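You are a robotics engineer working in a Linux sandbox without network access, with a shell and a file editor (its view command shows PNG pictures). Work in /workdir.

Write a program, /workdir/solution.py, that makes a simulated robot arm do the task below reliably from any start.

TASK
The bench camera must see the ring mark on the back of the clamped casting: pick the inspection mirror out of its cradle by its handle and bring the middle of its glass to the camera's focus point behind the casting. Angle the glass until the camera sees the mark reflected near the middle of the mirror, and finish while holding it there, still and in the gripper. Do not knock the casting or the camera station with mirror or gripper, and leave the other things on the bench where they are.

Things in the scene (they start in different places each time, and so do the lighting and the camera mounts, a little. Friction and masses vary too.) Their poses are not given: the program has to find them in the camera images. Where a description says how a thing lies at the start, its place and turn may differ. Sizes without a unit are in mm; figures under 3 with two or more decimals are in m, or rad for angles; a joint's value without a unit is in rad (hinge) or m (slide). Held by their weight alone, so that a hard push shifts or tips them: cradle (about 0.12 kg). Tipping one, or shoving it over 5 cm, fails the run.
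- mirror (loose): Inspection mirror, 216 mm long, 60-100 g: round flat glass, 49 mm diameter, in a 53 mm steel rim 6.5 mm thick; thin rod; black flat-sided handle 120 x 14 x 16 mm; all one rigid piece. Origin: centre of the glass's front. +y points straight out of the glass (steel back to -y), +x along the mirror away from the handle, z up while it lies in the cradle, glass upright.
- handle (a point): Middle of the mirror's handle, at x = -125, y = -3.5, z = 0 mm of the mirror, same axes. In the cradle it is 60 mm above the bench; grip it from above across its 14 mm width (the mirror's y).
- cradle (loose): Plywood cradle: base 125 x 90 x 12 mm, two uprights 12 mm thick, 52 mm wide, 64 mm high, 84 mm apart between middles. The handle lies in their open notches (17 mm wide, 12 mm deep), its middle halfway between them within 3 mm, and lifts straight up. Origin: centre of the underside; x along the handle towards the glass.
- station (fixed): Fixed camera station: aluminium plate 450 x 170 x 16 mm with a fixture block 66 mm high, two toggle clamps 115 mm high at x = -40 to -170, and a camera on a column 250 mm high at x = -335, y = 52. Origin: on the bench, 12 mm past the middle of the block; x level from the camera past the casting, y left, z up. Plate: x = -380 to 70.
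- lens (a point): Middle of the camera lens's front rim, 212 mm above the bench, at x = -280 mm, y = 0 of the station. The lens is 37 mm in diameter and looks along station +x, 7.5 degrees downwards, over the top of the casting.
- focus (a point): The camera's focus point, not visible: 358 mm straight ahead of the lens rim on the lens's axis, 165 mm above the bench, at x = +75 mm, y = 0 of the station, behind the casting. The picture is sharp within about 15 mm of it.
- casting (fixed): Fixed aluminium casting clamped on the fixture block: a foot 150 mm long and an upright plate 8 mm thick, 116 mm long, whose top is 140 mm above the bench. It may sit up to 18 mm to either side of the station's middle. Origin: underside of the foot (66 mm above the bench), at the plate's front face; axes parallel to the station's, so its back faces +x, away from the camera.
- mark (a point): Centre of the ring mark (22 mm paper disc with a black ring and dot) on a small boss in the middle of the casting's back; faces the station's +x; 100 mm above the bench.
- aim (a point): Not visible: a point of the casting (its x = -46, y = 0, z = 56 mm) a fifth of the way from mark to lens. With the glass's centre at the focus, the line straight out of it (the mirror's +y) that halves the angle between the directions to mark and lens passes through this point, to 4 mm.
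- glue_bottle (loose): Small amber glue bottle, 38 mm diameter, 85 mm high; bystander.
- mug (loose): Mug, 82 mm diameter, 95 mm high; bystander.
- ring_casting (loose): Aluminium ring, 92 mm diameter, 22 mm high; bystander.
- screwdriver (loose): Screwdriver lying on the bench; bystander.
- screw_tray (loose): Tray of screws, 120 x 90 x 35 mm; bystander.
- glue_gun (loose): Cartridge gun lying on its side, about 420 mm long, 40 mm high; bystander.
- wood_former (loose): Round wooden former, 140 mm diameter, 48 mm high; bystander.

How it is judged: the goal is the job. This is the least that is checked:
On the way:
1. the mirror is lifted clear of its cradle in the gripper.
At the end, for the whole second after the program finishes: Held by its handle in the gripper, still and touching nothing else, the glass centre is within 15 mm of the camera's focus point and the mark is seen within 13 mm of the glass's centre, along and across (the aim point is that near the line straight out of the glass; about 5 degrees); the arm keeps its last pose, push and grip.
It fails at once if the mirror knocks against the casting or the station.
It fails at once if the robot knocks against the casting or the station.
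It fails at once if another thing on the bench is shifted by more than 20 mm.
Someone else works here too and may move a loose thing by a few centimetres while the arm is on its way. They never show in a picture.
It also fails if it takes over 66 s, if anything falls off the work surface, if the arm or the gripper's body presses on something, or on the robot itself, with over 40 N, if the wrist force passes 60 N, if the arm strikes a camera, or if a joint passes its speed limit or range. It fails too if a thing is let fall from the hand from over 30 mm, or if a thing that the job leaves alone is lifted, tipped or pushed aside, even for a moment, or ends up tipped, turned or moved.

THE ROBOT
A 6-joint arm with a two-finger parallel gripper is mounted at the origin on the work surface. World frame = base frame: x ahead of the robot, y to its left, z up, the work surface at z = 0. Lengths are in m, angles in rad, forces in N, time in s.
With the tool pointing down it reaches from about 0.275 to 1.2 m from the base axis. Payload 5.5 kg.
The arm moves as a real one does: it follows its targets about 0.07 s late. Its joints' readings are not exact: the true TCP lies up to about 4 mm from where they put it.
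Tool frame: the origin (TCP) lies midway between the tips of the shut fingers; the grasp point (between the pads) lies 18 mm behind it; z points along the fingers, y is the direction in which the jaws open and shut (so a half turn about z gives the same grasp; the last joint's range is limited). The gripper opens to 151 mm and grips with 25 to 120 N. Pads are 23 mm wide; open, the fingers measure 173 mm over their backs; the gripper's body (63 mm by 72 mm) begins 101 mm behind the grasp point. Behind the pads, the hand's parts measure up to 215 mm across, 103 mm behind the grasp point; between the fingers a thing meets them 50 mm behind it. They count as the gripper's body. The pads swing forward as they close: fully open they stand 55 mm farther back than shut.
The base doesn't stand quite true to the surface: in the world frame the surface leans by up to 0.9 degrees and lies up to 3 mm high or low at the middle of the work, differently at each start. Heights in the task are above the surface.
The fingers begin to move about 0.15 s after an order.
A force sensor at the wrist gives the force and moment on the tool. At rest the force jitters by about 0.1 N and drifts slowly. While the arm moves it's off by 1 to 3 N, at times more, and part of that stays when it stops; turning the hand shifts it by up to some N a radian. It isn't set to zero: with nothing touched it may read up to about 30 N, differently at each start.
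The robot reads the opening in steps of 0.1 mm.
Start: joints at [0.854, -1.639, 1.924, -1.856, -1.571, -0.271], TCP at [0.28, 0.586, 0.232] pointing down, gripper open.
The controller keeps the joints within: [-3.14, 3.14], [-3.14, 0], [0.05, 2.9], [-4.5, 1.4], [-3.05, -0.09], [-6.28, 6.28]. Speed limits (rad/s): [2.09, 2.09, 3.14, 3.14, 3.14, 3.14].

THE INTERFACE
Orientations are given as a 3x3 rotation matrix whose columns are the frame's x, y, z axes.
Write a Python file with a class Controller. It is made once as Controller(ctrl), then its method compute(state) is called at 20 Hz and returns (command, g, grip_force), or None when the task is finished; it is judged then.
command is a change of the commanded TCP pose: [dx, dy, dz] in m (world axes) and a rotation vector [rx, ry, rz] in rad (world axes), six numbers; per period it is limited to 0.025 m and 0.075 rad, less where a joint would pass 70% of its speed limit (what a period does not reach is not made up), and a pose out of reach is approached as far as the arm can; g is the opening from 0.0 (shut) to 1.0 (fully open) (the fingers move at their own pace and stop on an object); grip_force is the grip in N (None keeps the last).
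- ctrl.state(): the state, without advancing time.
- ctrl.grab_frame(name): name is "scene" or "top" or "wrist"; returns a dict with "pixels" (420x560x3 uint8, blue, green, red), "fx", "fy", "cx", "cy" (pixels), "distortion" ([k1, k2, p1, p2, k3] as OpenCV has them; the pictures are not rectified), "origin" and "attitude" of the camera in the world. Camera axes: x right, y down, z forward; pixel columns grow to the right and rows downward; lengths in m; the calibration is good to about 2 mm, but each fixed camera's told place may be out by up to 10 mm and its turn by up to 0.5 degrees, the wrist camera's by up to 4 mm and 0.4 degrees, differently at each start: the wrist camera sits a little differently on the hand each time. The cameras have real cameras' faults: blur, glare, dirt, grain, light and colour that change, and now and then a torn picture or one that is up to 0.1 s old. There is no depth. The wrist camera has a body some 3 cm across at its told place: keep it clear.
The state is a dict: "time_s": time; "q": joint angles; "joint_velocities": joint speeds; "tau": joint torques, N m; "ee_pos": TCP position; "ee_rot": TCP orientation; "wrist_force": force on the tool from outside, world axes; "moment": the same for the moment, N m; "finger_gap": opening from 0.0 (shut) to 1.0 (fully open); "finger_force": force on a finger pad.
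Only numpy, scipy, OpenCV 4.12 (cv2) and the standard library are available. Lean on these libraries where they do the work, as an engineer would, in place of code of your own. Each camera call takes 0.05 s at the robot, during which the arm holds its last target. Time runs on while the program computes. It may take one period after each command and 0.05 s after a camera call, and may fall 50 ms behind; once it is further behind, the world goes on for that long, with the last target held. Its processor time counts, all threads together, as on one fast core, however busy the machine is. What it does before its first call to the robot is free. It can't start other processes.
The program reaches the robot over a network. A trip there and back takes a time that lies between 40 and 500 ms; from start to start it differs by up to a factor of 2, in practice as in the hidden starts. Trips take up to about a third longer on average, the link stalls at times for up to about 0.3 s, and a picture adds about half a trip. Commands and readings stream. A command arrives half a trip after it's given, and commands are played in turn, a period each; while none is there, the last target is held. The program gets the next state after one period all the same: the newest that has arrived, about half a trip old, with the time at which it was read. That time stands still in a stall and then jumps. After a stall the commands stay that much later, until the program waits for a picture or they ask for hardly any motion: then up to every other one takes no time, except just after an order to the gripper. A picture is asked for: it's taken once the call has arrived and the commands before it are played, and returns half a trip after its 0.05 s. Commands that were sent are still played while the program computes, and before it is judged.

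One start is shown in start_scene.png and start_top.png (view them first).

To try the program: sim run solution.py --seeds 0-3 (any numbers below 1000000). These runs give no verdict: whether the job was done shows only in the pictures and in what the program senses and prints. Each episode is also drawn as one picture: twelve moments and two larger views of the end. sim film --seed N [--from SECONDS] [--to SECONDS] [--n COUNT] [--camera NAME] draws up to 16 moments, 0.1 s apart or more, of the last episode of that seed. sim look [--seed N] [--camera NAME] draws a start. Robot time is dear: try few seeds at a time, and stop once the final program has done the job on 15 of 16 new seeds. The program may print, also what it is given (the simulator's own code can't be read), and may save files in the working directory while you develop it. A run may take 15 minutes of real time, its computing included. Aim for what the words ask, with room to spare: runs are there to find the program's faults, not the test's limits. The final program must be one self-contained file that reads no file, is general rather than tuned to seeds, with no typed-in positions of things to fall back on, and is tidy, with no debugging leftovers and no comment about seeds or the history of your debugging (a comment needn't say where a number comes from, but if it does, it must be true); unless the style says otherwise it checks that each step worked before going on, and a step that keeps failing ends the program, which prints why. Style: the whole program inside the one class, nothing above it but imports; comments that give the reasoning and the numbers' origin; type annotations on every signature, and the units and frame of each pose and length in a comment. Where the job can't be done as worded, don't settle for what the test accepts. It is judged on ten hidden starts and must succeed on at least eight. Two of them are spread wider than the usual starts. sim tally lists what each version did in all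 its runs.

View /workdir/start_scene.png

View /workdir/start_top.png

```bash
cd /workdir; ls -la; sim --help; sim run --help; sim look --help; sim film --help; nproc; python3 -c "import cv2,scipy,numpy;print(cv2.__version__,scipy.__version__,numpy.__version__)"; pip list 2>/dev/null
```

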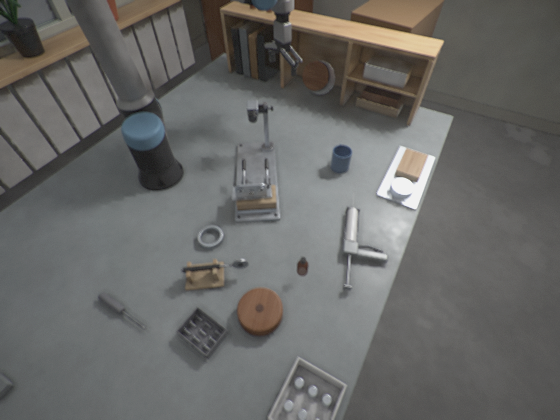

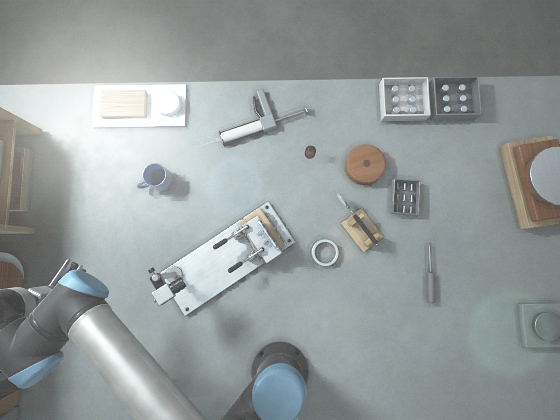

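```text
total 668
drwxr-xr-x  3 agent agent   4096 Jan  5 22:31 .
drwxr-xr-x 23 root  root    4096 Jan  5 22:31 ..
drwxr-xr-x  2 agent agent   4096 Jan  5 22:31 pics
-rw-r--r--  1 agent agent 314095 Jan  1  1970 start_scene.png
-rw-r--r--  1 agent agent 354510 Jan  1  1970 start_top.png
usage: sim [-h] {run,look,film,tally} ...

positional arguments:
  {run,look,film,tally}

options:
  -h, --help            show this help message and exit
usage: sim run [-h] [--seeds SEEDS] [--film] program

positional arguments:
  program

options:
  -h, --help     show this help message and exit
  --seeds SEEDS
  --film
usage: sim look [-h] [--seed SEED] [--camera CAMERA]

options:
  -h, --help       show this help message and exit
  --seed SEED
  --camera CAMERA
usage: sim film [-h] [--seed SEED] [--from START] [--to STOP] [--n N]
                [--camera CAMERA]

options:
  -h, --help       show this help message and exit
  --seed SEED
  --from START
  --to STOP
  --n N
  --camera CAMERA
4
4.12.0 1.16.1 2.3.5
```

```bash
cd /workdir; for s in 0 1 2 3 4 5 6 7; do sim look --seed $s --camera top; done; sim look --seed 0 --camera wrist; sim look --seed 0; ls pics; sim tally
```

```text
picture: /workdir/pics/look_1.png
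picture: /workdir/pics/look_2.png
picture: /workdir/pics/look_3.png
picture: /workdir/pics/look_4.png
picture: /workdir/pics/look_5.png
picture: /workdir/pics/look_6.png
picture: /workdir/pics/look_7.png
picture: /workdir/pics/look_8.png
picture: /workdir/pics/look_9.png
picture: /workdir/pics/look_10.png
look_1.png
look_10.png
look_2.png
look_3.png
look_4.png
look_5.png
look_6.png
look_7.png
look_8.png
look_9.png
no runs yet
```

```bash
cd /workdir; mkdir -p dev; python3 -c "
import cv2,numpy as np
I=[cv2.imread(f'pics/look_{i}.png') for i in range(1,11)]
print([i.shape for i in I])
I=[cv2.resize(i,(560,420)) for i in I[:9]]
cv2.imwrite('dev/m.png',np.vstack([np.hstack(I[k:k+3]) for k in (0,3,6)]))
"
```

View /workdir/dev/m.png

```text
[(420, 560, 3), (420, 560, 3), (420, 560, 3), (420, 560, 3), (420, 560, 3), (420, 560, 3), (420, 560, 3), (420, 560, 3), (420, 560, 3), (420, 560, 3)]
```

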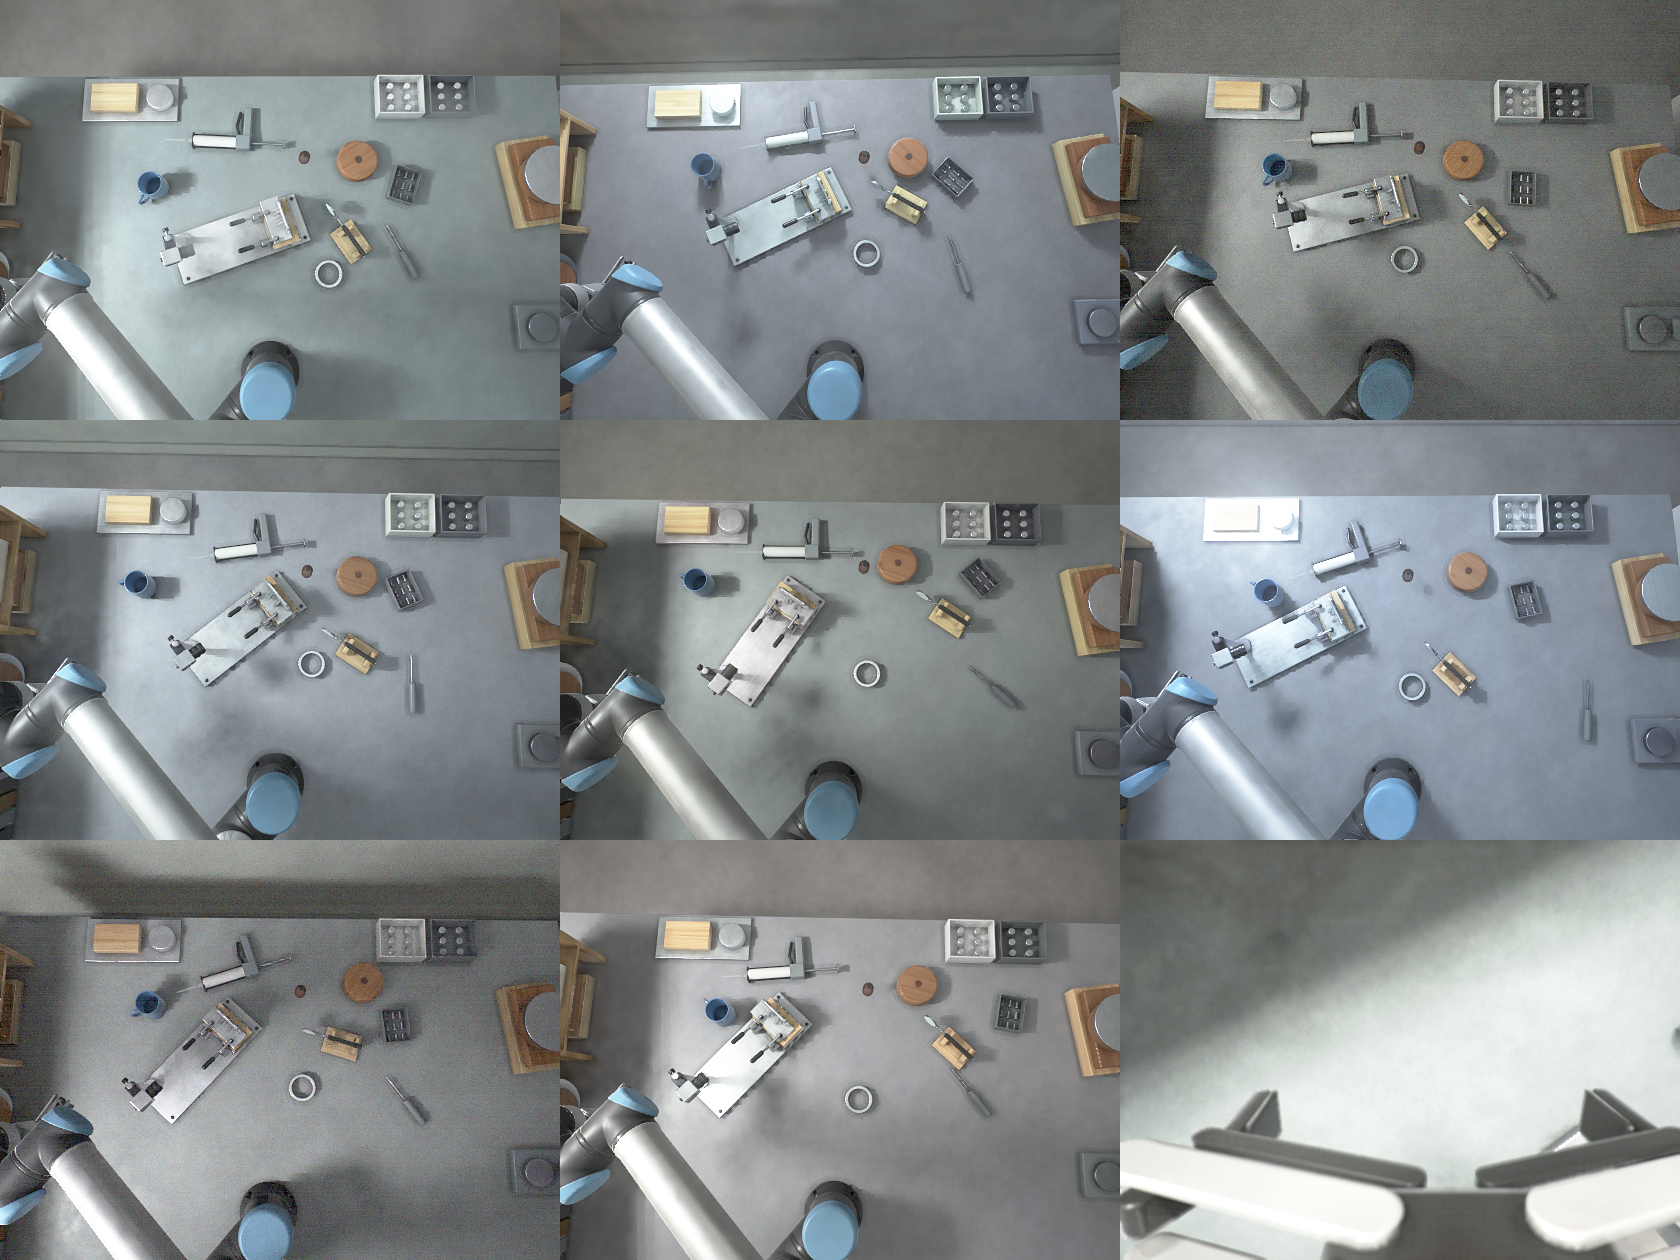

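```bash
cd /workdir; cat > dev/p0.py <<'E'
import numpy as np, pickle, time
class Controller:
    def __init__(s, ctrl):
        s.c=ctrl; s.n=0
    def compute(s, st):
        np.set_printoptions(precision=4,suppress=True)
        print(st)
        out={}
        for n in ("top","scene","wrist"):
            f=s.c.grab_frame(n); out[n]=f
            print(n,{k:v for k,v in f.items() if k!='pixels'}, s.c.state()['time_s'])
        out['st']=st
        pickle.dump(out,open('/workdir/dev/f0.pkl','wb'))
        return None
E
sim run dev/p0.py --seeds 0; ls dev . pics; python3 -c "
import cv2
a=cv2.imread('pics/look_1.png')[160:310,140:420]
cv2.imwrite('dev/m.png',cv2.resize(a,None,fx=5,fy=5,interpolation=cv2.INTER_CUBIC))"
```

View /workdir/dev/m.png

```text
seed 0: ran (2.44 s)
  peaks (forces smoothed over 0.04 s; joint_speed as a share of its limit): {'wrist_N': 0.04, 'joint_speed': 0.0}
  printed:
    {'time_s': 0.0, 'q': array([ 0.854 , -1.6387,  1.9242, -1.8563, -1.5708, -0.271 ]), 'joint_velocities': array([ 0.0004, -0.0002, -0.0009, -0.0003, -0.0008, -0.0001]), 'tau': array([  0.0065, -40.8098, -47.0666,  -4.5506,  -0.0365,   0.0204]), 'ee_pos': array([0.2803, 0.5865, 0.232 ]), 'ee_rot': array([[ 0.4312,  0.9023, -0.    ],
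           [ 0.9023, -0.4312, -0.    ],
           [-0.    ,  0.    , -1.    ]]), 'wrist_force': array([  4.741 ,   9.2586, -15.5175]), 'moment': array([ 0.2195, -0.2757, -0.0961]), 'finger_force': 0.0, 'finger_gap': 1.0004310344827587}
    top {'fx': 428.39124999999996, 'fy': 428.39124999999996, 'cx': 276.79625000000004, 'cy': 189.97875, 'distortion': array([0., 0., 0., 0., 0.]), 'origin': array([ 0.3629, -0.0329,  1.485 ]), 'attitude': array([[-0.0102, -0.9868,  0.1614],
           [-0.9999,  0.0112,  0.0057],
           [-0.0074, -0.1614, -0.9869]])} 0.2833
    scene {'fx': 320.4075, 'fy': 320.45125, 'cx': 281.24125000000004, 'cy': 205.66750000000002, 'distortion': array([-0.033 ,  0.0374,  0.0003, -0.0001, -0.013 ]), 'origin': array([ 0.9444, -0.6139,  1.0196]), 'attitude': array([[ 0.8449,  0.4173, -0.3346],
           [ 0.5349, -0.6542,  0.5347],
           [ 0.0043, -0.6307, -0.776 ]])} 0.6417
    wrist {'fx': 369.36666666666673, 'fy': 369.36666666666673, 'cx': 276.93333333333334, 'cy': 209.61666666666667, 'distortion': array([0.043, 0.   , 0.   , 0.   , 0.   ]), 'origin': array([0.3049, 0.6703, 0.4549]), 'attitude': array([[ 0.9024, -0.4085, -0.1373],
           [-0.431 , -0.855 , -0.2885],
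           [ 0.0005,  0.3195, -0.9476]])} 1.0333
1 run
.:
dev
pics
start_scene.png
start_top.png

dev:
f0.pkl
m.png
p0.py

pics:
look_1.png
look_10.png
look_2.png
look_3.png
look_4.png
look_5.png
look_6.png
look_7.png
look_8.png
look_9.png
```

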